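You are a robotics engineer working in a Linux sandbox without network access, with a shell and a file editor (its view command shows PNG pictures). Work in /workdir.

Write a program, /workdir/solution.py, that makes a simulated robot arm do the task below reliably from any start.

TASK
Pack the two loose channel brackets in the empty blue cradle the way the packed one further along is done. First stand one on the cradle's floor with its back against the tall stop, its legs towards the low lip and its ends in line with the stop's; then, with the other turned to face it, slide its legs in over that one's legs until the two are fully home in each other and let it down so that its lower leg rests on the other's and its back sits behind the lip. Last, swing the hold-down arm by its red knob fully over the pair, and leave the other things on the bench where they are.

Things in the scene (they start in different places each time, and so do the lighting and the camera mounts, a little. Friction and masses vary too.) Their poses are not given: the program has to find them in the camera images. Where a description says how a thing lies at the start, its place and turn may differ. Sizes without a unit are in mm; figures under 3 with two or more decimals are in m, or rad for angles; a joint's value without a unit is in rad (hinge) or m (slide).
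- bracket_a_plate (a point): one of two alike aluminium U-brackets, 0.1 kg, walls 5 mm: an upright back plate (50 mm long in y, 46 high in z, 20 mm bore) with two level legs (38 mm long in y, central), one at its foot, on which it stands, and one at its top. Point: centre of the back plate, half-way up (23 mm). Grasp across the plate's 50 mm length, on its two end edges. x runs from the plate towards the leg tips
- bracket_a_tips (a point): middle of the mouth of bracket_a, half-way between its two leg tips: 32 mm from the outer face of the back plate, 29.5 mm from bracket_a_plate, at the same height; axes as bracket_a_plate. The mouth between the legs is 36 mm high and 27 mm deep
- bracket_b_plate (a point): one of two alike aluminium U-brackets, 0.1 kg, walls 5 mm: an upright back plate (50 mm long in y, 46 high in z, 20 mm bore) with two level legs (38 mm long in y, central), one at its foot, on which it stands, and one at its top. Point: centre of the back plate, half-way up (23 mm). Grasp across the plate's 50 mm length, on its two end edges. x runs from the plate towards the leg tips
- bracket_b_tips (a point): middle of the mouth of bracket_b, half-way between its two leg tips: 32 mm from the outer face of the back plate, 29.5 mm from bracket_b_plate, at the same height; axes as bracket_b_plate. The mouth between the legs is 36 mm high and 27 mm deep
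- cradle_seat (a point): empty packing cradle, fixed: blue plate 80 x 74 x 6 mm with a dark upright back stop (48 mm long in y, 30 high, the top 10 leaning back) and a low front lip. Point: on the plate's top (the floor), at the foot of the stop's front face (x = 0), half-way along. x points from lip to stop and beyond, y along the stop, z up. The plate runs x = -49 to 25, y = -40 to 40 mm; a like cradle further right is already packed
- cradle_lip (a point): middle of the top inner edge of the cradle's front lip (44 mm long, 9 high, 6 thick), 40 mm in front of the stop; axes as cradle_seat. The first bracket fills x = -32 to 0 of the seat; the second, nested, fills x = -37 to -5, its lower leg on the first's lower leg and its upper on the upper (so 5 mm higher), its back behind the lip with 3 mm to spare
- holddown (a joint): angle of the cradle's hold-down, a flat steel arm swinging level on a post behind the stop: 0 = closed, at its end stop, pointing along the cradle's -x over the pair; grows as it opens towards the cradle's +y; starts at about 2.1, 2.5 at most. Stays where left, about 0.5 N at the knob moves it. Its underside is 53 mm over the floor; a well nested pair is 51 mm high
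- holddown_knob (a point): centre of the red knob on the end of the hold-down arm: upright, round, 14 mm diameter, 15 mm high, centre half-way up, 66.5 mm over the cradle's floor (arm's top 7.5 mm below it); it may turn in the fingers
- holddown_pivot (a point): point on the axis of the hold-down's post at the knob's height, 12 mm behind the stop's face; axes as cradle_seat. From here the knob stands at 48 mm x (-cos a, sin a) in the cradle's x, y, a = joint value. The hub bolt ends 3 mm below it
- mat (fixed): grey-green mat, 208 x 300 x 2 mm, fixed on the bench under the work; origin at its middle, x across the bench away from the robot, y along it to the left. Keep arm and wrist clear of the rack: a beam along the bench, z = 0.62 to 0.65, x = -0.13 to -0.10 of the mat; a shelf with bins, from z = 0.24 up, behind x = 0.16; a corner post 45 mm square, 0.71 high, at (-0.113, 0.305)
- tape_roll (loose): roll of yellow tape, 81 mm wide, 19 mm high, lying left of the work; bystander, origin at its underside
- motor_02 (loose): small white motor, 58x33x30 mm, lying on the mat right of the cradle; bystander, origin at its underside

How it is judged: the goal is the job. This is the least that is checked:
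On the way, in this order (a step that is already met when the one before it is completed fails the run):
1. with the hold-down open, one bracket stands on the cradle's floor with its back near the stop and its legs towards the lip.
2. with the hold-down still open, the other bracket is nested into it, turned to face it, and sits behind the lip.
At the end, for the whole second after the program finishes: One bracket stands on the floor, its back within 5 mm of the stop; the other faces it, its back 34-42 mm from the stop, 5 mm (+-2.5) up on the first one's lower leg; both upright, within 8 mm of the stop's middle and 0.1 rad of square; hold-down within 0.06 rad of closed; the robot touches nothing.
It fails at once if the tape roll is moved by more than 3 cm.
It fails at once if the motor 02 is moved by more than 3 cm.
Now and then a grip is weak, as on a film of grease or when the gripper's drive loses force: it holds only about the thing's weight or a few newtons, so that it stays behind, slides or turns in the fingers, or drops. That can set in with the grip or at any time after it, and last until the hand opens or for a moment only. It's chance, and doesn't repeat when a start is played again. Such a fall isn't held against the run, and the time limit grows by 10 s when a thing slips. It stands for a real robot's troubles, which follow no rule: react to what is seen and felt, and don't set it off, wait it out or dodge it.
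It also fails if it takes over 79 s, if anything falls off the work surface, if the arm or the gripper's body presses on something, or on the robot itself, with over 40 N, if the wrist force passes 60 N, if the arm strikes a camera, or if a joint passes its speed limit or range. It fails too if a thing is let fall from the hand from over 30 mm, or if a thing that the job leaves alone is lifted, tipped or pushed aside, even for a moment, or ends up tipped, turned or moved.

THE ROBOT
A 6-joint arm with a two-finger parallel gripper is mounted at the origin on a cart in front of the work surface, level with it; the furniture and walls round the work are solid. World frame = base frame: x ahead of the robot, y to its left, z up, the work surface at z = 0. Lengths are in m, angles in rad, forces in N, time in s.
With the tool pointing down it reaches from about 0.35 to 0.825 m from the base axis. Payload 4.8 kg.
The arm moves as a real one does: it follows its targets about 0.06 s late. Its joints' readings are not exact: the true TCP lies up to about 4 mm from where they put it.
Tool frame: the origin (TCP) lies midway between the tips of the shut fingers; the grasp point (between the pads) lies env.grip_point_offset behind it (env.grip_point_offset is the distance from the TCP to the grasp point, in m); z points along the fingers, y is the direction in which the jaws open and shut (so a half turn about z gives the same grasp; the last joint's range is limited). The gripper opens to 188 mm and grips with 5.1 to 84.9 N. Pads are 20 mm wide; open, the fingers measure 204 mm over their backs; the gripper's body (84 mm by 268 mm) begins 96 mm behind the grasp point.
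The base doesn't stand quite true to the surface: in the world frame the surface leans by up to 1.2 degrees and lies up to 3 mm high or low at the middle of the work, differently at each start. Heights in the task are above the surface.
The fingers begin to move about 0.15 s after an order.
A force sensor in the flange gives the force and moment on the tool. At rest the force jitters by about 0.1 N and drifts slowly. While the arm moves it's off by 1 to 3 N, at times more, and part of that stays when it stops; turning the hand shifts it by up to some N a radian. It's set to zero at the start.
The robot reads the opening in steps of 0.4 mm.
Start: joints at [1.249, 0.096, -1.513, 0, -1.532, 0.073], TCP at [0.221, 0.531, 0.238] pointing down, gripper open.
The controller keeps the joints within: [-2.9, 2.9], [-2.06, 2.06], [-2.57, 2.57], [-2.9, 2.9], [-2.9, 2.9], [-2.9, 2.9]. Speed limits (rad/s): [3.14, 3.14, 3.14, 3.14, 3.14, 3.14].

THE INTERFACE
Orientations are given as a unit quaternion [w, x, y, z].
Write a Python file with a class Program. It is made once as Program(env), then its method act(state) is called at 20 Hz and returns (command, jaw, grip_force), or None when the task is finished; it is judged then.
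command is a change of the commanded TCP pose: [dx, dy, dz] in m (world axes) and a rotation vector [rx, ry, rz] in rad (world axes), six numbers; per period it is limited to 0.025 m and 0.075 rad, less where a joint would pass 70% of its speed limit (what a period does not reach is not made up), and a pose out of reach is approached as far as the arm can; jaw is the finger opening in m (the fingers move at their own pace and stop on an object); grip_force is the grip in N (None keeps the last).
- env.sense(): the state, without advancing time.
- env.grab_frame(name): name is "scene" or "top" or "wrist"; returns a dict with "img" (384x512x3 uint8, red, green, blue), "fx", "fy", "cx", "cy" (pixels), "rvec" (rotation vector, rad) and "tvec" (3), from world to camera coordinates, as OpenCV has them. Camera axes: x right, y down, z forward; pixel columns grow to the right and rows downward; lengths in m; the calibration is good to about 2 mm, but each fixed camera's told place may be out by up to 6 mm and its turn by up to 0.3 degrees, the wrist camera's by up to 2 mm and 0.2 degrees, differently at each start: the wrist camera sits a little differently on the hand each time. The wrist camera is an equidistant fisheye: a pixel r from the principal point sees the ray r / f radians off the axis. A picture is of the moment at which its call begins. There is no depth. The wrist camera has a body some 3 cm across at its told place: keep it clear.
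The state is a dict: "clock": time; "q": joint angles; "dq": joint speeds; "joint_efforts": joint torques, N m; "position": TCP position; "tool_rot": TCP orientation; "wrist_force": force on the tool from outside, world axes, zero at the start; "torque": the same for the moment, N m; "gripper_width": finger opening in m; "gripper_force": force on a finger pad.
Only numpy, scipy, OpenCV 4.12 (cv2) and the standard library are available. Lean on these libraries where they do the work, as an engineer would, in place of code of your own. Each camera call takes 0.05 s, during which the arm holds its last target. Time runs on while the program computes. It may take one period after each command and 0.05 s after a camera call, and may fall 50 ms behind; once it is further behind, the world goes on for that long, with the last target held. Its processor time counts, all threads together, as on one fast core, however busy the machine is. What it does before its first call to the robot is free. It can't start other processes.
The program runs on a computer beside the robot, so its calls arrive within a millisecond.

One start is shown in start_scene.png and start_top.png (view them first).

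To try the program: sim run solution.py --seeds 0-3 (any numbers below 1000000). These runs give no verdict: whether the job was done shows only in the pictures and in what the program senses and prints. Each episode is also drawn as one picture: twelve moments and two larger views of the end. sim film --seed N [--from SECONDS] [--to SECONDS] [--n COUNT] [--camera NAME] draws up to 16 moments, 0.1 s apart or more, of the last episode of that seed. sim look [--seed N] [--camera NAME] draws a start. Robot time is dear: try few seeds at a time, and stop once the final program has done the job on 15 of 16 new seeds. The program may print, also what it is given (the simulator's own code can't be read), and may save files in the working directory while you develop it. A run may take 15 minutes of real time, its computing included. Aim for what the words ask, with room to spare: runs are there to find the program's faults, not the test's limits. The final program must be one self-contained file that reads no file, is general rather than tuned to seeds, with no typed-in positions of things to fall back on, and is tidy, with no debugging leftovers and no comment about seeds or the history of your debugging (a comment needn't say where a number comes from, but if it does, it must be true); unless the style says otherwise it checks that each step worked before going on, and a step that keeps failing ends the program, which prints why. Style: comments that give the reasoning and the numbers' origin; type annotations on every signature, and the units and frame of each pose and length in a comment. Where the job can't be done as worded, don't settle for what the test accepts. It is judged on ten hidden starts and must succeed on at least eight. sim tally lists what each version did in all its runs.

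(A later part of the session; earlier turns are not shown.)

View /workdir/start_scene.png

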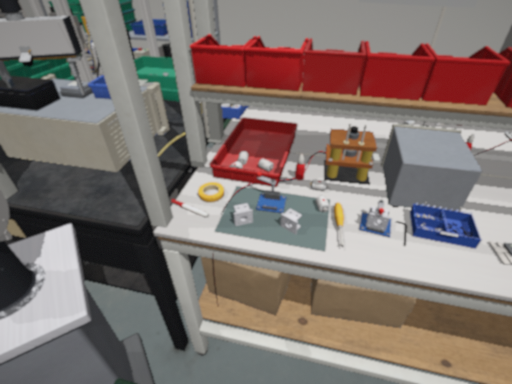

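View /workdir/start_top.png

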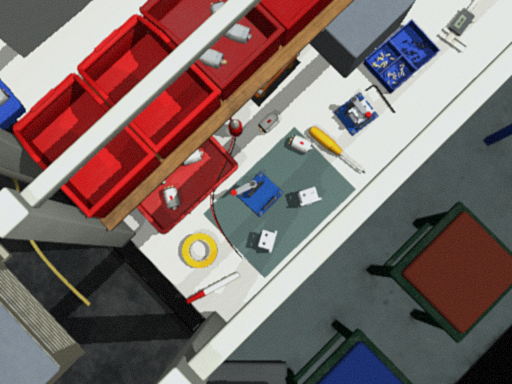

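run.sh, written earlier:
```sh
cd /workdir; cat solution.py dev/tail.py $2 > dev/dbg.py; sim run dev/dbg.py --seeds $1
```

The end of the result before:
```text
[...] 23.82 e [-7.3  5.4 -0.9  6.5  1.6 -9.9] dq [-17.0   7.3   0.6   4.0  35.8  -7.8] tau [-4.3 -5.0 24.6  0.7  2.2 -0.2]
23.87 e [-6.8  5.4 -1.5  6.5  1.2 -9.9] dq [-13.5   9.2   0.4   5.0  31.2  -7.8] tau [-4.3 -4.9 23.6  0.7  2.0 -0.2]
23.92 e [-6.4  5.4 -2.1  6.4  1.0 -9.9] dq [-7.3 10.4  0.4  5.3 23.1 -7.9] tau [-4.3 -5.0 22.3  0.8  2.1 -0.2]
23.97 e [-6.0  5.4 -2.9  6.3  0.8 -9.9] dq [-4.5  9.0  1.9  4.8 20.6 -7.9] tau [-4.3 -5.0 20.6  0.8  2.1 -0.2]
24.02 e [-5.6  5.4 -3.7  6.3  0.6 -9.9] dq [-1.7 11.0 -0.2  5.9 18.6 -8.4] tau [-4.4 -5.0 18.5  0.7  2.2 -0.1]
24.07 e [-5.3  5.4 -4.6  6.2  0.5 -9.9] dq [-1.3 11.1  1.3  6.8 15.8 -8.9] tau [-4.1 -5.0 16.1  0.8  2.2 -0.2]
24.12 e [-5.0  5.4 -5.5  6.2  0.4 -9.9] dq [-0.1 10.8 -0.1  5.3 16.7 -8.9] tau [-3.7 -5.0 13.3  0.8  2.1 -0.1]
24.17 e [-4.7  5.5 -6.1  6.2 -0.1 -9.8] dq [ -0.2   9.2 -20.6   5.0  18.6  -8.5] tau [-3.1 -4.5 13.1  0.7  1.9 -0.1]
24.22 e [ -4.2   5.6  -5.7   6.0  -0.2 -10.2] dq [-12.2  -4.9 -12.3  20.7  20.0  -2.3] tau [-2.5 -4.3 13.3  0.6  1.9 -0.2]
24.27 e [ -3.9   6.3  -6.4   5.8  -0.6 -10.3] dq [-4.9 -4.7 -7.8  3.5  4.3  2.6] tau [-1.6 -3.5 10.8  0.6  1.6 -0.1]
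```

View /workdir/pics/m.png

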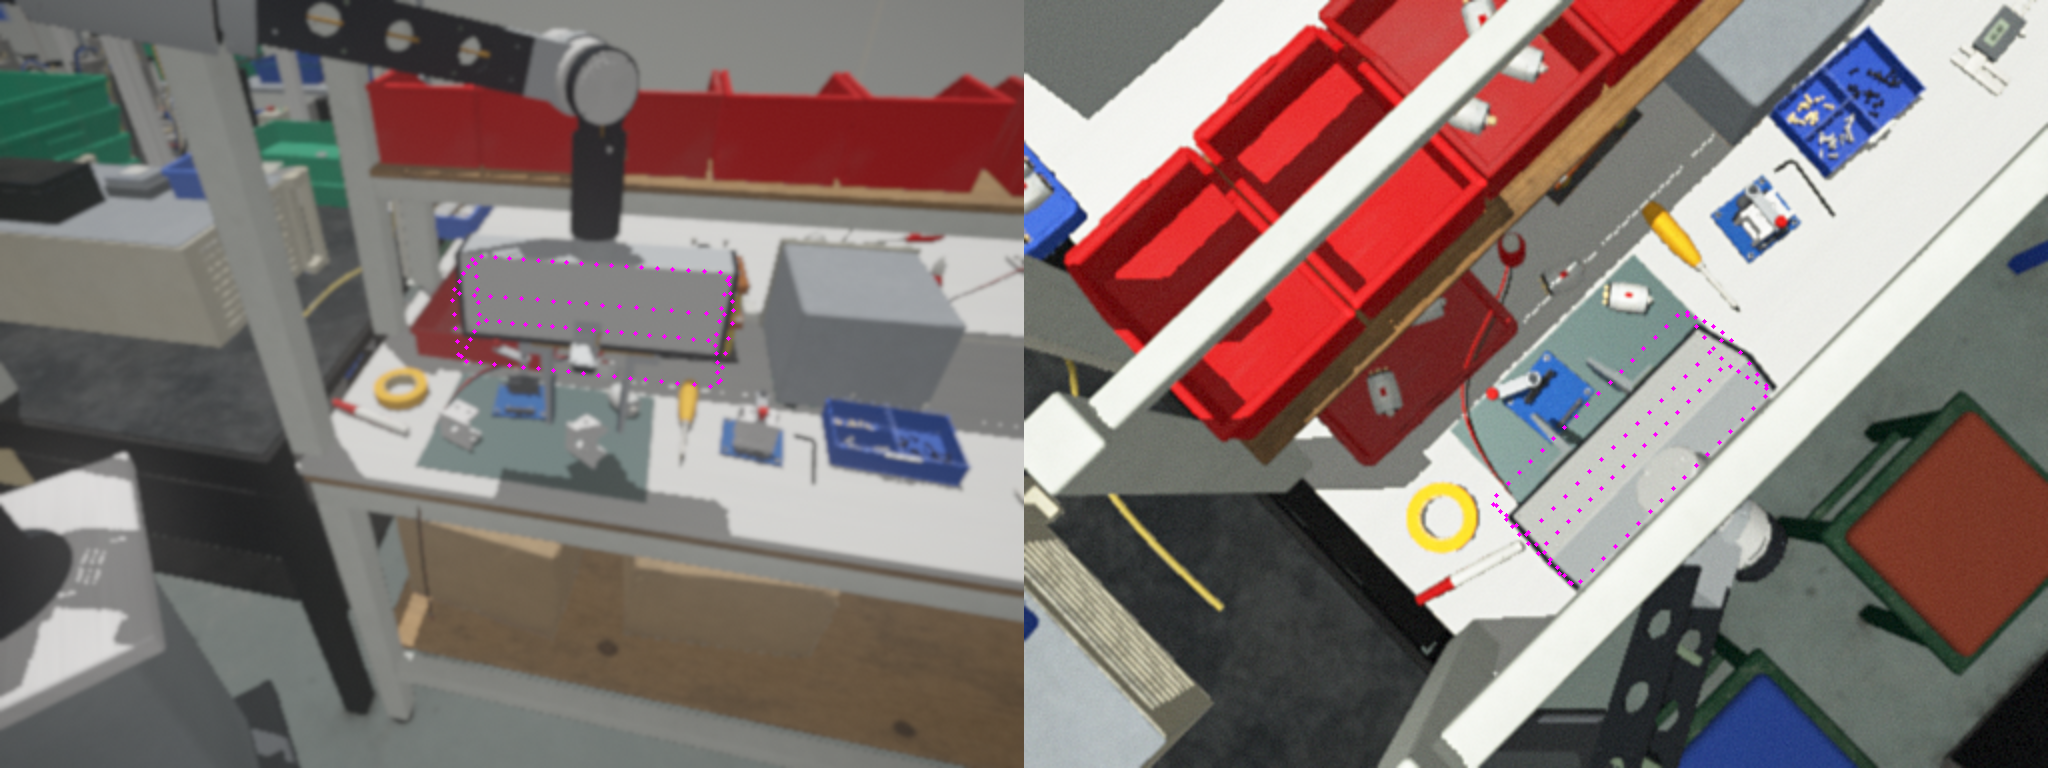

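```bash
cd /workdir; cat > dev/exp1.py <<'E'

import pickle
LOG=[]
def _step(self,goal):
    c=difference(goal,self.sent); self.goal=self.sent=goal
    LOG.append((self.state,goal)); yield c,self.jaw,30
Arm.step=_step
class Program(Program):
    def job(self):
        a=self.arm
        mat = find_mat([View(self.env.grab_frame(name)) for name in ("top", "scene")])
        yield from self.pass_post(mat)
        yield from a.move(mat@leaning((-.085,-.1,.12),0,.25),mat@leaning((0,0,.11),0,.56))
        yield from a.wait(3)
        for d in ([0,0,-1],[0,0,1],[.7,.7,0],[0,0,-1]):
            for i in range(25): yield from a.step(displaced(a.goal,np.array(d)*.0004))
            yield from a.wait(1.5)
        pickle.dump(LOG,open('/workdir/data/exp1.pkl','wb'))
E
cat solution.py dev/exp1.py > dev/dbg.py; sim run dev/dbg.py --seeds 0; python3 - <<'E'
import sys;sys.path[:0]=['/workdir','/workdir/dev']
from jid import *
L=pickle.load(open('data/exp1.pkl','rb'))
for i in range(len(L)-290,len(L),3):
    s=L[i][0];d=difference(L[i-1][1],tp(s))
    print('%.2f'%s['clock'],L[i-1][1][:3,3][[0,2]]*1e3,d[:3]*1e3,'e',(inv(jac(s['q']))@d*1e3)[:5],'tau',s['joint_efforts'][:5])
E
```

```text
seed 0: ran (23.01 s, 0.16 s of it while the program computed)
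  peaks (forces smoothed over 0.04 s; joint_speed as a share of its limit): {'wrist_N': 2.23, 'joint_speed': 0.42}
seed 0 drawn, picture: /workdir/pics/film_15_0.png
1 run
7.21 [ 657.2  115.0] [-1.7 11.5 -3.2] e [  0.5 -16.8 -31.0  30.5  17.5] tau [  4.5 -41.3  14.3   1.0   1.2]
7.36 [ 655.4  112.8] [-1.8 10.3 -3.2] e [ -0.3 -14.3 -28.6  30.4  16.3] tau [  3.5 -39.0  14.6   1.2   1.3]
7.51 [ 653.9  111.0] [-1.5  7.8 -3.0] e [ -0.6  -9.7 -22.3  25.6  12.7] tau [  3.6 -37.4  14.9   1.5   1.3]
7.66 [ 653.1  110.1] [-1.3  3.5 -2.8] e [ -1.5  -3.3 -12.0  14.0   6.5] tau [  3.4 -36.7  15.1   1.6   1.4]
7.81 [ 653.0  110.0] [-1.7  0.2 -3.2] e [-1.9  2.1 -3.9  2.7  0.5] tau [  3.3 -37.4  13.9   1.7   1.1]
7.96 [ 653.0  110.0] [-2.0 -0.2 -3.7] e [-2.0  2.9 -3.3  1.0 -0.2] tau [  3.0 -37.4  13.9   1.6   1.1]
8.11 [ 653.0  110.0] [-2.0 -0.4 -3.8] e [-2.0  3.4 -2.7  0.2 -0.5] tau [  2.7 -37.5  14.0   1.7   1.2]
8.26 [ 653.0  110.0] [-2.0 -0.6 -3.9] e [-2.0  3.7 -2.4 -0.3 -0.6] tau [  2.5 -37.4  13.9   1.8   1.2]
8.41 [ 653.0  110.0] [-2.0 -0.6 -3.9] e [-2.0  3.8 -2.3 -0.5 -0.6] tau [  2.3 -37.5  13.9   1.7   1.2]
8.56 [ 653.0  110.0] [-2.0 -0.6 -3.9] e [-2.0  3.8 -2.3 -0.6 -0.7] tau [  2.1 -37.4  13.9   1.7   1.2]
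8.71 [ 653.0  110.0] [-2.0 -0.7 -3.9] e [-2.0  3.8 -2.2 -0.6 -0.7] tau [  1.8 -37.4  13.9   1.7   1.2]
8.86 [ 653.0  110.0] [-2.0 -0.7 -3.9] e [-2.0  3.8 -2.2 -0.6 -0.7] tau [  1.6 -37.4  13.9   1.7   1.1]
9.01 [ 653.0  110.0] [-2.0 -0.7 -3.9] e [-2.0  3.8 -2.2 -0.7 -0.7] tau [  1.4 -37.4  13.9   1.7   1.2]
9.16 [ 653.0  110.0] [-2.0 -0.7 -3.9] e [-2.0  3.8 -2.2 -0.7 -0.7] tau [  1.1 -37.4  13.9   1.7   1.1]
9.31 [ 653.0  110.0] [-2.0 -0.7 -3.9] e [-2.0  3.8 -2.2 -0.7 -0.7] tau [  0.9 -37.4  13.9   1.7   1.2]
9.46 [ 653.0  110.0] [-2.0 -0.7 -3.9] e [-2.0  3.8 -2.2 -0.7 -0.7] tau [  0.8 -37.5  13.9   1.7   1.1]
9.61 [ 653.0  110.0] [-2.0 -0.7 -3.9] e [-2.0  3.8 -2.2 -0.7 -0.7] tau [  0.8 -37.4  13.9   1.7   1.2]
9.76 [ 653.0  110.0] [-2.0 -0.7 -3.9] e [-2.0  3.8 -2.2 -0.7 -0.7] tau [  0.7 -37.4  13.9   1.7   1.2]
9.91 [ 653.0  110.0] [-2.0 -0.7 -3.9] e [-2.0  3.8 -2.2 -0.7 -0.7] tau [  0.8 -37.5  13.9   1.7   1.1]
10.06 [ 653.0  110.0] [-2.0 -0.7 -3.9] e [-2.0  3.8 -2.2 -0.7 -0.7] tau [  0.7 -37.4  13.8   1.7   1.1]
10.21 [ 653.0  110.0] [-2.0 -0.7 -3.9] e [-2.0  3.8 -2.2 -0.7 -0.7] tau [  0.8 -37.5  13.9   1.7   1.2]
10.36 [ 653.0  110.0] [-2.0 -0.7 -3.9] e [-2.0  3.8 -2.2 -0.7 -0.7] tau [  0.8 -37.5  13.9   1.7   1.1]
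10.51 [ 653.0  110.0] [-2.0 -0.7 -3.9] e [-2.0  3.8 -2.2 -0.7 -0.7] tau [  0.8 -37.5  13.9   1.6   1.1]
10.66 [ 653.0  110.0] [-2.0 -0.7 -3.9] e [-2.0  3.8 -2.2 -0.7 -0.7] tau [  0.8 -37.4  13.9   1.7   1.1]
10.81 [ 653.0  109.2] [-2.2 -0.6 -4.6] e [-2.0  4.6 -2.8 -0.3 -0.1] tau [  0.6 -34.2  13.6   1.8   1.1]
10.96 [ 653.0  108.0] [-2.2 -0.7 -5.3] e [-2.0  5.8 -2.5 -0.6 -0.1] tau [  0.3 -28.3  13.8   1.7   1.2]
11.11 [ 653.0  106.8] [-2.4 -0.6 -6.0] e [-2.1  6.9 -2.5 -0.5 -0.2] tau [  0.0 -20.3  13.9   1.8   1.2]
11.26 [ 653.0  105.6] [-2.5 -0.6 -6.8] e [-2.1  8.0 -2.6 -0.5 -0.1] tau [ -0.4 -13.2  13.7   1.8   1.2]
11.41 [ 653.0  104.4] [-2.3 -0.7 -5.6] e [-2.1  6.4 -2.4 -0.5 -0.1] tau [ -0.7 -14.3  13.9   1.8   1.1]
11.56 [ 653.0  103.2] [-2.2 -0.7 -4.8] e [-2.2  5.2 -2.4 -0.5 -0.1] tau [ -1.3 -14.3  13.8   1.7   1.2]
11.71 [ 653.0  102.0] [-2.1 -0.8 -4.4] e [-2.2  4.6 -2.4 -0.5 -0.1] tau [ -1.7 -14.3  13.8   1.7   1.2]
11.86 [ 653.0  100.8] [-2.1 -0.8 -4.3] e [-2.2  4.4 -2.4 -0.5 -0.1] tau [ -2.2 -14.4  13.8   1.7   1.1]
12.01 [ 653.0  100.0] [-2.1 -0.9 -3.9] e [-2.3  4.0 -2.1 -0.7 -0.6] tau [ -2.8 -14.8  14.0   1.7   1.1]
12.16 [ 653.0  100.0] [-2.0 -0.9 -3.8] e [-2.3  3.9 -2.0 -0.7 -0.7] tau [ -3.2 -14.7  14.0   1.7   1.1]
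12.31 [ 653.0  100.0] [-2.0 -0.9 -3.7] e [-2.3  3.9 -2.0 -0.7 -0.7] tau [ -3.7 -14.8  14.1   1.7   1.2]
12.46 [ 653.0  100.0] [-2.0 -0.9 -3.8] e [-2.3  3.9 -2.0 -0.7 -0.7] tau [ -4.3 -14.9  14.2   1.7   1.1]
12.61 [ 653.0  100.0] [-2.0 -0.9 -3.8] e [-2.3  3.9 -2.0 -0.7 -0.7] tau [ -4.8 -15.0  14.2   1.8   1.2]
12.76 [ 653.0  100.0] [-2.0 -0.9 -3.8] e [-2.3  3.9 -2.0 -0.7 -0.7] tau [ -5.3 -15.1  14.3   1.7   1.2]
12.91 [ 653.0  100.0] [-2.0 -0.9 -3.8] e [-2.3  3.9 -2.0 -0.7 -0.7] tau [ -5.8 -15.3  14.5   1.7   1.2]
13.06 [ 653.0  100.0] [-1.9 -0.5 -3.8] e [-1.6  3.9 -2.0 -0.7 -0.7] tau [ -4.6 -15.4  14.5   1.7   1.2]
13.21 [ 653.0  100.0] [-1.9 -0.3 -3.8] e [-1.4  3.9 -2.0 -0.7 -0.7] tau [ -4.4 -15.5  14.6   1.8   1.2]
13.36 [ 653.0  100.0] [-1.9 -0.3 -3.8] e [-1.4  3.9 -2.0 -0.7 -0.7] tau [ -4.6 -15.6  14.6   1.7   1.2]
13.51 [ 653.0  100.4] [-1.9 -0.3 -3.4] e [-1.4  3.5 -1.7 -0.9 -1.3] tau [ -4.6 -17.2  15.3   1.7   1.0]
13.66 [ 653.0  101.6] [-1.9 -0.3 -2.2] e [-1.3  2.3 -0.7 -1.6 -3.1] tau [ -4.2 -23.0  17.6   1.3   0.1]
13.81 [ 653.0  102.8] [-1.6 -0.6 -0.9] e [-1.3  1.1  0.3 -2.2 -3.6] tau [ -3.6 -30.7  20.7   0.8  -0.5]
13.96 [ 653.0  104.0] [-0.7 -1.3  0.3] e [-1.3 -0.1  1.2 -2.9 -2.4] tau [ -3.1 -38.3  24.9   0.2  -0.5]
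14.11 [ 653.0  105.2] [-1.0 -1.1 -0.9] e [-1.2  1.2  0.5 -2.6 -1.8] tau [ -2.6 -37.4  25.1  -0.1  -0.5]
14.26 [ 653.0  106.4] [-1.6 -0.6 -2.4] e [-1.2  2.6 -0.8 -1.7 -1.6] tau [ -2.1 -37.4  25.2  -0.1  -0.5]
14.41 [ 653.0  107.6] [-1.8 -0.3 -3.1] e [-1.2  3.2 -1.4 -1.3 -1.4] tau [ -1.5 -37.4  25.3  -0.0  -0.5]
14.56 [ 653.0  108.8] [-1.9 -0.2 -3.3] e [-1.2  3.4 -1.7 -1.1 -1.3] tau [ -0.9 -37.5  25.2  -0.1  -0.5]
14.71 [ 653.0  110.0] [-1.9 -0.2 -3.4] e [-1.1  3.4 -1.8 -1.0 -1.3] tau [ -0.2 -37.4  25.3  -0.1  -0.4]
14.86 [ 653.0  110.0] [-2.0 -0.1 -3.9] e [-1.1  3.9 -2.3 -0.7 -0.7] tau [  0.4 -37.1  25.1  -0.1  -0.5]
15.01 [ 653.0  110.0] [-2.0 -0.1 -3.9] e [-1.1  3.9 -2.3 -0.7 -0.7] tau [  1.1 -36.9  25.0  -0.1  -0.5]
15.16 [ 653.0  110.0] [-2.0 -0.1 -4.0] e [-1.1  3.9 -2.3 -0.7 -0.7] tau [  1.6 -36.9  25.0  -0.1  -0.5]
15.31 [ 653.0  110.0] [-2.0 -0.1 -4.0] e [-1.1  3.9 -2.3 -0.7 -0.7] tau [  2.3 -36.7  24.9  -0.1  -0.4]
15.46 [ 653.0  110.0] [-2.0 -0.1 -4.0] e [-1.1  3.9 -2.3 -0.7 -0.7] tau [  3.0 -36.5  24.9  -0.1  -0.5]
15.61 [ 653.0  110.0] [-2.0 -0.1 -3.9] e [-1.1  3.9 -2.3 -0.7 -0.7] tau [  3.6 -36.3  24.8  -0.1  -0.5]
15.76 [ 653.0  110.0] [-2.0 -0.1 -3.9] e [-1.1  3.9 -2.3 -0.7 -0.7] tau [  4.2 -36.2  24.8  -0.2  -0.5]
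15.91 [ 653.0  110.0] [-2.0 -0.1 -4.0] e [-1.1  3.9 -2.3 -0.7 -0.7] tau [  4.8 -36.0  24.7  -0.2  -0.5]
16.06 [ 653.0  110.0] [-2.0 -0.3 -4.0] e [-1.4  3.9 -2.3 -0.7 -0.7] tau [  4.0 -35.9  24.7  -0.2  -0.5]
16.21 [ 653.0  110.0] [-2.1 -0.6 -4.0] e [-1.9  3.9 -2.3 -0.7 -0.7] tau [  3.9 -35.7  24.7  -0.2  -0.5]
16.36 [ 653.9  110.0] [-1.4 -0.7 -4.0] e [-1.3  4.8 -1.3 -0.9  0.3] tau [  3.9 -31.7  25.7  -0.3  -0.2]
16.51 [ 654.7  110.0] [-1.4 -0.7 -4.8] e [-1.3  5.7 -1.8 -0.7  1.2] tau [  3.9 -26.3  25.3  -0.1   0.5]
16.66 [ 655.5  110.0] [-1.3 -0.7 -5.4] e [-1.2  6.6 -1.9 -0.6  2.0] tau [  4.0 -19.1  25.4  -0.1   1.3]
16.81 [ 656.4  110.0] [-1.8 -0.4 -6.1] e [-1.2  7.4 -2.0 -0.6  0.8] tau [  3.9 -13.3  25.1  -0.1   1.2]
16.96 [ 657.2  110.0] [-1.8 -0.4 -5.0] e [-1.2  5.9 -1.9 -0.8  0.2] tau [  3.9 -14.3  25.5  -0.3   1.2]
17.11 [ 658.1  110.0] [-1.7 -0.3 -4.3] e [-1.2  4.8 -1.9 -0.6 -0.1] tau [  4.0 -14.3  25.4  -0.1   1.2]
17.26 [ 658.9  110.0] [-1.7 -0.2 -4.0] e [-1.1  4.3 -1.9 -0.5 -0.3] tau [  4.0 -14.4  25.4  -0.1   1.2]
17.41 [ 659.7  110.0] [-1.7 -0.3 -3.9] e [-1.2  4.1 -1.9 -0.6 -0.4] tau [  3.9 -14.4  25.4  -0.1   1.2]
17.56 [ 660.0  110.0] [-2.0 -0.6 -3.9] e [-1.8  3.7 -2.3 -0.6 -0.7] tau [  3.9 -14.4  25.4  -0.2   1.2]
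17.71 [ 660.0  110.0] [-2.0 -0.6 -3.9] e [-1.8  3.7 -2.3 -0.5 -0.7] tau [  3.8 -14.4  25.3  -0.1   1.2]
17.86 [ 660.0  110.0] [-2.0 -0.6 -3.9] e [-1.8  3.7 -2.3 -0.6 -0.7] tau [  3.7 -14.5  25.3  -0.2   1.1]
18.01 [ 660.0  110.0] [-2.0 -0.6 -3.9] e [-1.8  3.7 -2.3 -0.5 -0.7] tau [  3.6 -14.6  25.2  -0.2   1.2]
18.16 [ 660.0  110.0] [-2.0 -0.6 -3.9] e [-1.8  3.7 -2.3 -0.6 -0.7] tau [  3.6 -14.6  25.2  -0.2   1.2]
18.31 [ 660.0  110.0] [-2.0 -0.6 -3.9] e [-1.8  3.7 -2.3 -0.5 -0.7] tau [  3.4 -14.6  25.2  -0.1   1.2]
18.46 [ 660.0  110.0] [-2.0 -0.6 -3.9] e [-1.8  3.7 -2.3 -0.6 -0.7] tau [  3.4 -14.6  25.1  -0.1   1.3]
18.61 [ 660.0  110.0] [-2.0 -0.6 -3.9] e [-1.8  3.7 -2.3 -0.6 -0.7] tau [  3.3 -14.6  25.1  -0.2   1.3]
18.76 [ 660.0  110.0] [-2.0 -0.6 -3.9] e [-1.8  3.7 -2.3 -0.6 -0.7] tau [  3.1 -14.7  25.1  -0.2   1.3]
18.91 [ 660.0  110.0] [-2.0 -0.6 -3.9] e [-1.8  3.7 -2.3 -0.6 -0.7] tau [  3.1 -14.7  25.1  -0.2   1.3]
19.06 [ 660.0  109.2] [-2.3 -0.4 -4.7] e [-1.9  4.4 -3.0 -0.1 -0.3] tau [  3.0 -14.0  23.8   0.0   1.2]
19.21 [ 660.0  108.0] [-2.6 -0.1 -5.0] e [-1.9  4.2 -4.0  0.5 -0.3] tau [  2.9 -14.4  21.1   0.4   1.2]
19.36 [ 660.0  106.8] [-3.0  0.3 -5.4] e [-1.9  4.1 -5.0  1.2 -0.3] tau [  2.7 -14.5  17.5   1.0   1.2]
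19.51 [ 660.0  105.6] [-3.3  0.6 -5.9] e [-2.0  4.1 -5.9  1.8 -0.2] tau [  2.4 -14.5  12.9   1.7   1.2]
19.66 [ 660.0  104.4] [-2.8  0.0 -5.2] e [-2.0  4.2 -4.5  0.9 -0.1] tau [  2.2 -14.6  14.0   1.7   1.2]
19.81 [ 660.0  103.2] [-2.4 -0.3 -4.7] e [-2.0  4.2 -3.4  0.3 -0.2] tau [  1.8 -14.5  13.9   1.7   1.1]
19.96 [ 660.0  102.0] [-2.2 -0.6 -4.4] e [-2.1  4.2 -2.8 -0.0 -0.2] tau [  1.5 -14.6  13.8   1.7   1.1]
20.11 [ 660.0  100.8] [-2.1 -0.7 -4.3] e [-2.1  4.3 -2.6 -0.2 -0.2] tau [  1.2 -14.6  13.8   1.7   1.1]
20.26 [ 660.0  100.0] [-2.1 -0.7 -3.9] e [-2.1  3.9 -2.2 -0.5 -0.7] tau [  0.8 -15.0  14.0   1.6   1.2]
20.41 [ 660.0  100.0] [-2.0 -0.7 -3.8] e [-2.1  3.8 -2.0 -0.5 -0.7] tau [  0.5 -15.0  14.0   1.7   1.2]
20.56 [ 660.0  100.0] [-2.0 -0.8 -3.8] e [-2.1  3.8 -2.0 -0.5 -0.7] tau [  0.1 -15.1  14.0   1.8   1.2]
20.71 [ 660.0  100.0] [-2.0 -0.7 -3.8] e [-2.1  3.8 -2.1 -0.5 -0.7] tau [ -0.2 -15.2  13.9   1.8   1.2]
20.86 [ 660.0  100.0] [-2.0 -0.8 -3.8] e [-2.1  3.8 -2.1 -0.5 -0.7] tau [ -0.6 -15.4  14.0   1.8   1.2]
21.01 [ 660.0  100.0] [-2.0 -0.7 -3.8] e [-2.1  3.8 -2.1 -0.5 -0.7] tau [ -1.0 -15.5  14.0   1.8   1.2]
21.16 [ 660.0  100.0] [-2.0 -0.8 -3.8] e [-2.1  3.8 -2.0 -0.5 -0.7] tau [ -1.4 -15.6  13.9   1.8   1.2]
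21.31 [ 660.0  100.0] [-2.0 -0.8 -3.8] e [-2.1  3.8 -2.0 -0.5 -0.7] tau [ -1.7 -15.8  13.9   1.8   1.2]
21.46 [ 660.0  100.0] [-2.0 -0.7 -3.8] e [-2.1  3.8 -2.1 -0.5 -0.7] tau [ -2.0 -15.9  13.9   1.9   1.2]
21.61 [ 660.0  100.0] [-2.0 -0.7 -3.8] e [-2.1  3.8 -2.1 -0.5 -0.7] tau [ -2.4 -16.1  13.9   2.0   1.2]
```

```bash
cd /workdir; cat > dev/ed.py <<'E'
class Ed:
    def __enter__(s): s.t=open('/workdir/solution.py').read(); return s
    def r(s,a,b):
        assert s.t.count(a)==1,(s.t.count(a),a); s.t=s.t.replace(a,b)
    def between(s,a,b,new):
        assert s.t.count(a)==1,(s.t.count(a),a); i=s.t.index(a); j=s.t.index(b,i); s.t=s.t[:i]+new+s.t[j:]
    def __exit__(s,e,*a):
        if e is None: open('/workdir/solution.py','w').write(s.t)
E
PYTHONPATH=dev python3 - <<'E'
from ed import Ed
with Ed() as e:
    e.r("HAND_BODY = Shape(boxes_mm((-42, 42, -134, 134, -190, -107.5)), 0.015)\n","HAND_BODY = Shape(boxes_mm((-42, 42, -134, 134, -200, -107.5)), 0.015)  # tool frame; its top (*)\nHAND_SHELL = boxes_mm((-30, 30, -134, 134, -200, -137))  # the part that blocks the view (*)\n")
    e.r("np.vstack([HAND_BODY.boxes, fingers","np.vstack([HAND_SHELL, fingers")
    e.r("from collections import deque\n","")
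    e.between("        self.recent = deque","        self.calm_force = self.force","""        # Commands are relative to a first target that is not told, and that lies some mm from
        # the first reading.  This shift and turn (world) makes up for it; look() learns it.
        self.trim, self.looks = np.zeros(6), 0
""")
    e.between("        if norm(difference(self.goal, self.recent[0])","        target = displaced","")
    e.r("        self.recent.append(goal)\n","")
    e.between('        """Advance until something resists','    def set_jaws','''        """Advance along a world direction until something resists; returns whether it did.

        The first `free` of the way should be empty, so rubbing is put up with there;
        the `further` part is taken slowly.
        """
        yield from self.wait(0.15)
        start, zero, gone = self.goal, self.force, 0.0
        # Joints that reverse stick at first, so the way is measured by the readings, and
        # the goal may run up to 4 mm ahead of them.
        while gone < free + further + 0.004:
            # 8 mm/s overshoots by under 1 mm; up to 30 mm/s while well short of the contact.
            gone += PERIOD * np.clip(min(0.008 + 8 * gone, 5 * (free - gone)), 0.008, 0.03)
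            yield from self.step(displaced(start, gone * direction))
            reached = difference(self.tool, start)[:3] @ direction
            touching = (zero - self.force) @ direction > TOUCH_FORCE * (2 if reached < free else 1)
            if touching or reached > free + further:
                break
        # The servos would press ever harder towards a goal beyond the contact: aim just short.
        self.goal = displaced(start, (reached - 0.0005) * direction)
        yield from self.wait(0.1)
        return touching

''')
    e.r('''        yield from self.wait(0.2)
        return View''','''        yield from self.wait(0.25)
        self.looks += 1
        self.trim += difference(self.goal, self.tool) / min(self.looks, 5)  # a running mean
        return View''')
    e.r("            yield from arm.feel(-bench.up, drop - 0.005, 0)\n","            yield from arm.move(bench.raised(arm.goal, 0.005 - drop), speed=0.04)\n")
E
sed -i 's/,n,r,guess,a))/,n,r,guess,None))/' dev/tail.py; rm data/r_*; bash dev/run.sh 0; cat data/r_*.txt
```

```text
seed 0: ran (52.63 s, 0.78 s of it while the program computed)
  peaks (forces smoothed over 0.04 s; joint_speed as a share of its limit): {'wrist_N': 18.75, 'joint_speed': 0.45}
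  printed:
     51.3 Stopped: bracket 1 is not in its seat after 4 tries.
    log ea7df68b
    [-3.2 -2.6  6.9 -0.  -1.4 -5.4] [ -83.1  -91.1   -9.7   -0.     0.  -692.7]
seed 0 drawn, picture: /workdir/pics/film_16_0.png
1 run
  8.1 v3 job MAT 0.82 [ 651.3 -128.3    4.    44.    -0.5    0.9] d [-6.2 -4.   4.  -0.1 -0.5  0.9]
  8.1 v3 job CRADLE 0.70 [669.  -54.   10.5  49.6  -0.6   0.8] d 
  8.1 v3 job BRACKET 0.81 [-44.2 -60.2  23.3 -34.    0.    0. ] d 
  8.1 v3 job BRACKET 0.73 [-49.  110.4  23.2 -22.4   0.    0. ] d 
  8.1 pick 0 [ 13.5   5.    7.6  90.  -25.8 180. ] 0.032
 10.4 v4 pick BRACKET 0.90 [-48.3 110.2  26.6 -22.5   0.    0. ] d [ 0.7  0.1  3.4 -0.1  0.   0. ]
 12.3 v5 pick BRACKET 0.87 [-46.4 109.5  26.5 -22.3   0.    0. ] d [ 2.   0.  -0.1  0.1  0.   0. ]
 12.3 held [ 1.9 -0.5 -0.4  0.2 -0.  -0.3] 0.031836 29.99838352203369
 12.8 v6 carry BRACKET 0.87 [-46.5 111.4  30.  -22.3   0.3   0.3] d [-0.   0.  -0.1  0.   0.1  0. ]
 15.0 v7 carry BRACKET 0.88 [ -38.4   97.2   33.3 -117.4   -0.1    0.1] d [-0.1 -0.1 -0.1 -0.   0.  -0. ]
 16.0 feel [-0.  0. -1.] free 5.0+8.0 went 6.3 True peak 8.8
 17.2 pick 0 [ -3.6   0.    8.3 180.  -32.1 180. ] 0.05
 19.2 v8 pick BRACKET 0.88 [ -35.9   94.1   26.8 -117.2    0.     0. ] d [ 1.2  4.   3.8 -0.1  0.  -0. ]
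 21.1 v9 pick BRACKET 0.87 [ -34.1   93.2   26.2 -117.8    0.     0. ] d [ 0.   2.  -0.6 -0.7  0.   0. ]
 21.1 held [ 0.4  1.8 -0.7 -0.6 -0.2  0. ] 0.04927 29.999904241994955
 21.7 v10 carry BRACKET 0.92 [ -33.9   94.3   40.  -117.7   -0.3   -0.1] d [-0.  -0.  -1.   0.1 -0.5 -0. ]
 23.3 v11 carry BRACKET 0.86 [  57.9   40.5   43.9 -174.6   -0.6    0.1] d [ 0.2 -0.  -0.2 -0.1 -0.6  0. ]
 23.6 v12 pack CRADLE 0.79 [63.9 41.9  5.3  5.8  0.   0. ] d [-0.4  0.8  0.   0.2  0.  -0. ]
 25.4 feel [0.6 0.8 0. ] free 2.0+5.0 went 3.9 True peak 5.1
 26.1 feel [-0.  0. -1.] free 2.0+8.0 went 0.1 True peak 7.5
 27.4 v13 pack CRADLE 0.86 [63.7 42.1  5.2  5.7  0.   0. ] d [-0.1  0.1 -0.1 -0.   0.  -0. ]
 27.4 v13 pack BRACKET 0.85 [  59.5   40.    33.2 -174.2   -0.7   -0. ] d [ 1.9  1.7  5.1  0.  -0.7 -0. ]
 27.4 MISFIT 0 [-1.9 -1.7  5.1  0.  12.5  0.8]
 27.4 pick 0 [ -3.6   0.    8.3 180.  -32.1 180. ] 0.05
 28.0 v14 pick BRACKET 0.87 [  59.5   39.9   33.5 -174.3   -0.7    0. ] d [-0.   0.1  0.3 -0.   0.  -0. ]
 29.8 v15 pick BRACKET 0.88 [  59.7   38.2   33.  -174.8   -0.7    0. ] d [ 0.   1.7 -0.5 -0.6  0.   0. ]
 29.8 held [ 0.2  1.6 -0.  -0.5  0.  -0.1] 0.04927 30.000504192357624
 30.3 v16 carry BRACKET 0.88 [  59.4   39.4   39.5 -174.8   -0.1   -0.1] d [-0.2  0.  -0.1 -0.   0.7 -0. ]
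 30.9 v17 carry BRACKET 0.86 [  58.5   41.    42.8 -174.2    0.7    0.2] d [-0.2  0.1 -0.2 -0.1  0.7 -0. ]
 31.2 v18 pack CRADLE 0.79 [63.9 42.   5.2  5.5  0.   0. ] d [ 0.1 -0.1 -0.  -0.2  0.  -0. ]
 33.0 feel [0.6 0.8 0. ] free 2.0+5.0 went 4.8 True peak 8.4
 34.0 feel [-0.  0. -1.] free 2.0+8.0 went -0.0 True peak 9.0
 35.3 v19 pack CRADLE 0.86 [63.7 42.1  5.1  5.7  0.   0. ] d [-0.1  0.1 -0.   0.2  0.   0. ]
 35.3 v19 pack BRACKET 0.87 [  60.4   40.    33.4 -175.1   -0.7    0. ] d [ 1.   1.7  5.2 -0.8 -0.7  0. ]
 35.3 MISFIT 0 [ -1.   -1.7   5.2   0.   12.7 -14.8]
 35.3 pick 0 [ -3.6   0.    8.3 180.  -32.1 180. ] 0.05
 35.8 v20 pick BRACKET 0.84 [  60.4   40.    33.4 -174.9   -0.7    0. ] d [ 0.  -0.   0.1  0.2  0.   0. ]
 37.6 v21 pick BRACKET 0.87 [  60.7   38.5   32.  -175.4   -0.7    0. ] d [-0.1  1.5 -1.4 -0.5  0.   0. ]
 37.6 held [-0.2  1.7 -1.  -0.4  0.   0. ] 0.04927 30.000409168558235
 38.2 v22 carry BRACKET 0.88 [  60.1   39.7   40.1 -175.5   -0.2   -0.1] d [-0.1 -0.   0.4 -0.1  0.6 -0. ]
 38.8 v23 carry BRACKET 0.87 [  58.2   40.8   43.4 -174.2    0.6    0.1] d [-0.1 -0.   0.2 -0.   0.6 -0. ]
 39.1 v24 pack CRADLE 0.81 [63.9 42.   5.1  5.4  0.   0. ] d [ 0.2 -0.1 -0.  -0.3  0.   0. ]
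 40.9 feel [0.7 0.8 0. ] free 2.0+5.0 went 5.9 True peak 5.6
 41.8 feel [-0.  0. -1.] free 2.0+8.0 went 0.1 True peak 8.3
 43.2 v25 pack CRADLE 0.87 [63.8 42.1  5.   5.7  0.   0. ] d [-0.2  0.1 -0.1  0.3  0.   0. ]
 43.2 v25 pack BRACKET 0.87 [  58.7   41.    33.7 -174.5   -0.6    0. ] d [ 2.6  0.5  5.7 -0.2 -0.6  0. ]
 43.2 MISFIT 0 [-2.6 -0.5  5.7  0.  10.2 -3.4]
 43.2 pick 0 [ -3.6   0.    8.3 180.  -32.1 180. ] 0.05
 43.7 v26 pick BRACKET 0.86 [  58.7   41.    34.2 -174.3   -0.6   -0. ] d [0.  0.  0.5 0.2 0.  0. ]
 45.4 v27 pick BRACKET 0.89 [  58.9   39.3   33.  -174.8   -0.6    0. ] d [-0.   1.7 -1.2 -0.5  0.   0. ]
 45.4 held [ 0.1  1.7 -1.  -0.5 -0.   0. ] 0.049649 8.561421632766724
 46.0 v28 carry BRACKET 0.84 [  58.6   40.5   38.8 -174.9    1.8   -0.2] d [-0.2  0.  -1.1 -0.2  2.4 -0. ]
 46.5 v29 carry BRACKET 0.83 [  58.4   40.7   42.2 -174.3    2.4    0.2] d [-0.1  0.  -1.1 -0.1  2.4 -0. ]
 46.8 v30 pack CRADLE 0.85 [63.8 41.9  5.   5.8  0.   0. ] d [ 0.1 -0.2 -0.   0.2  0.  -0. ]
 49.0 feel [0.6 0.8 0. ] free 2.0+5.0 went 5.4 True peak 13.1
 50.0 feel [-0.  0. -1.] free 2.0+8.0 went -0.0 True peak 10.4
 51.3 v31 pack CRADLE 0.81 [63.7 42.   5.   5.7  0.   0. ] d [-0.1  0.2 -0.  -0.2  0.   0. ]
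 51.3 v31 pack BRACKET 0.85 [  58.3   38.9   34.9 -174.6    0.1   -0. ] d [ 3.2  2.6  6.9 -0.3  0.1 -0. ]
 51.3 MISFIT 0 [-3.2 -2.6  6.9 -0.  -1.4 -5.4]
 51.3 ## Stopped: bracket 1 is not in its seat after 4 tries.
```

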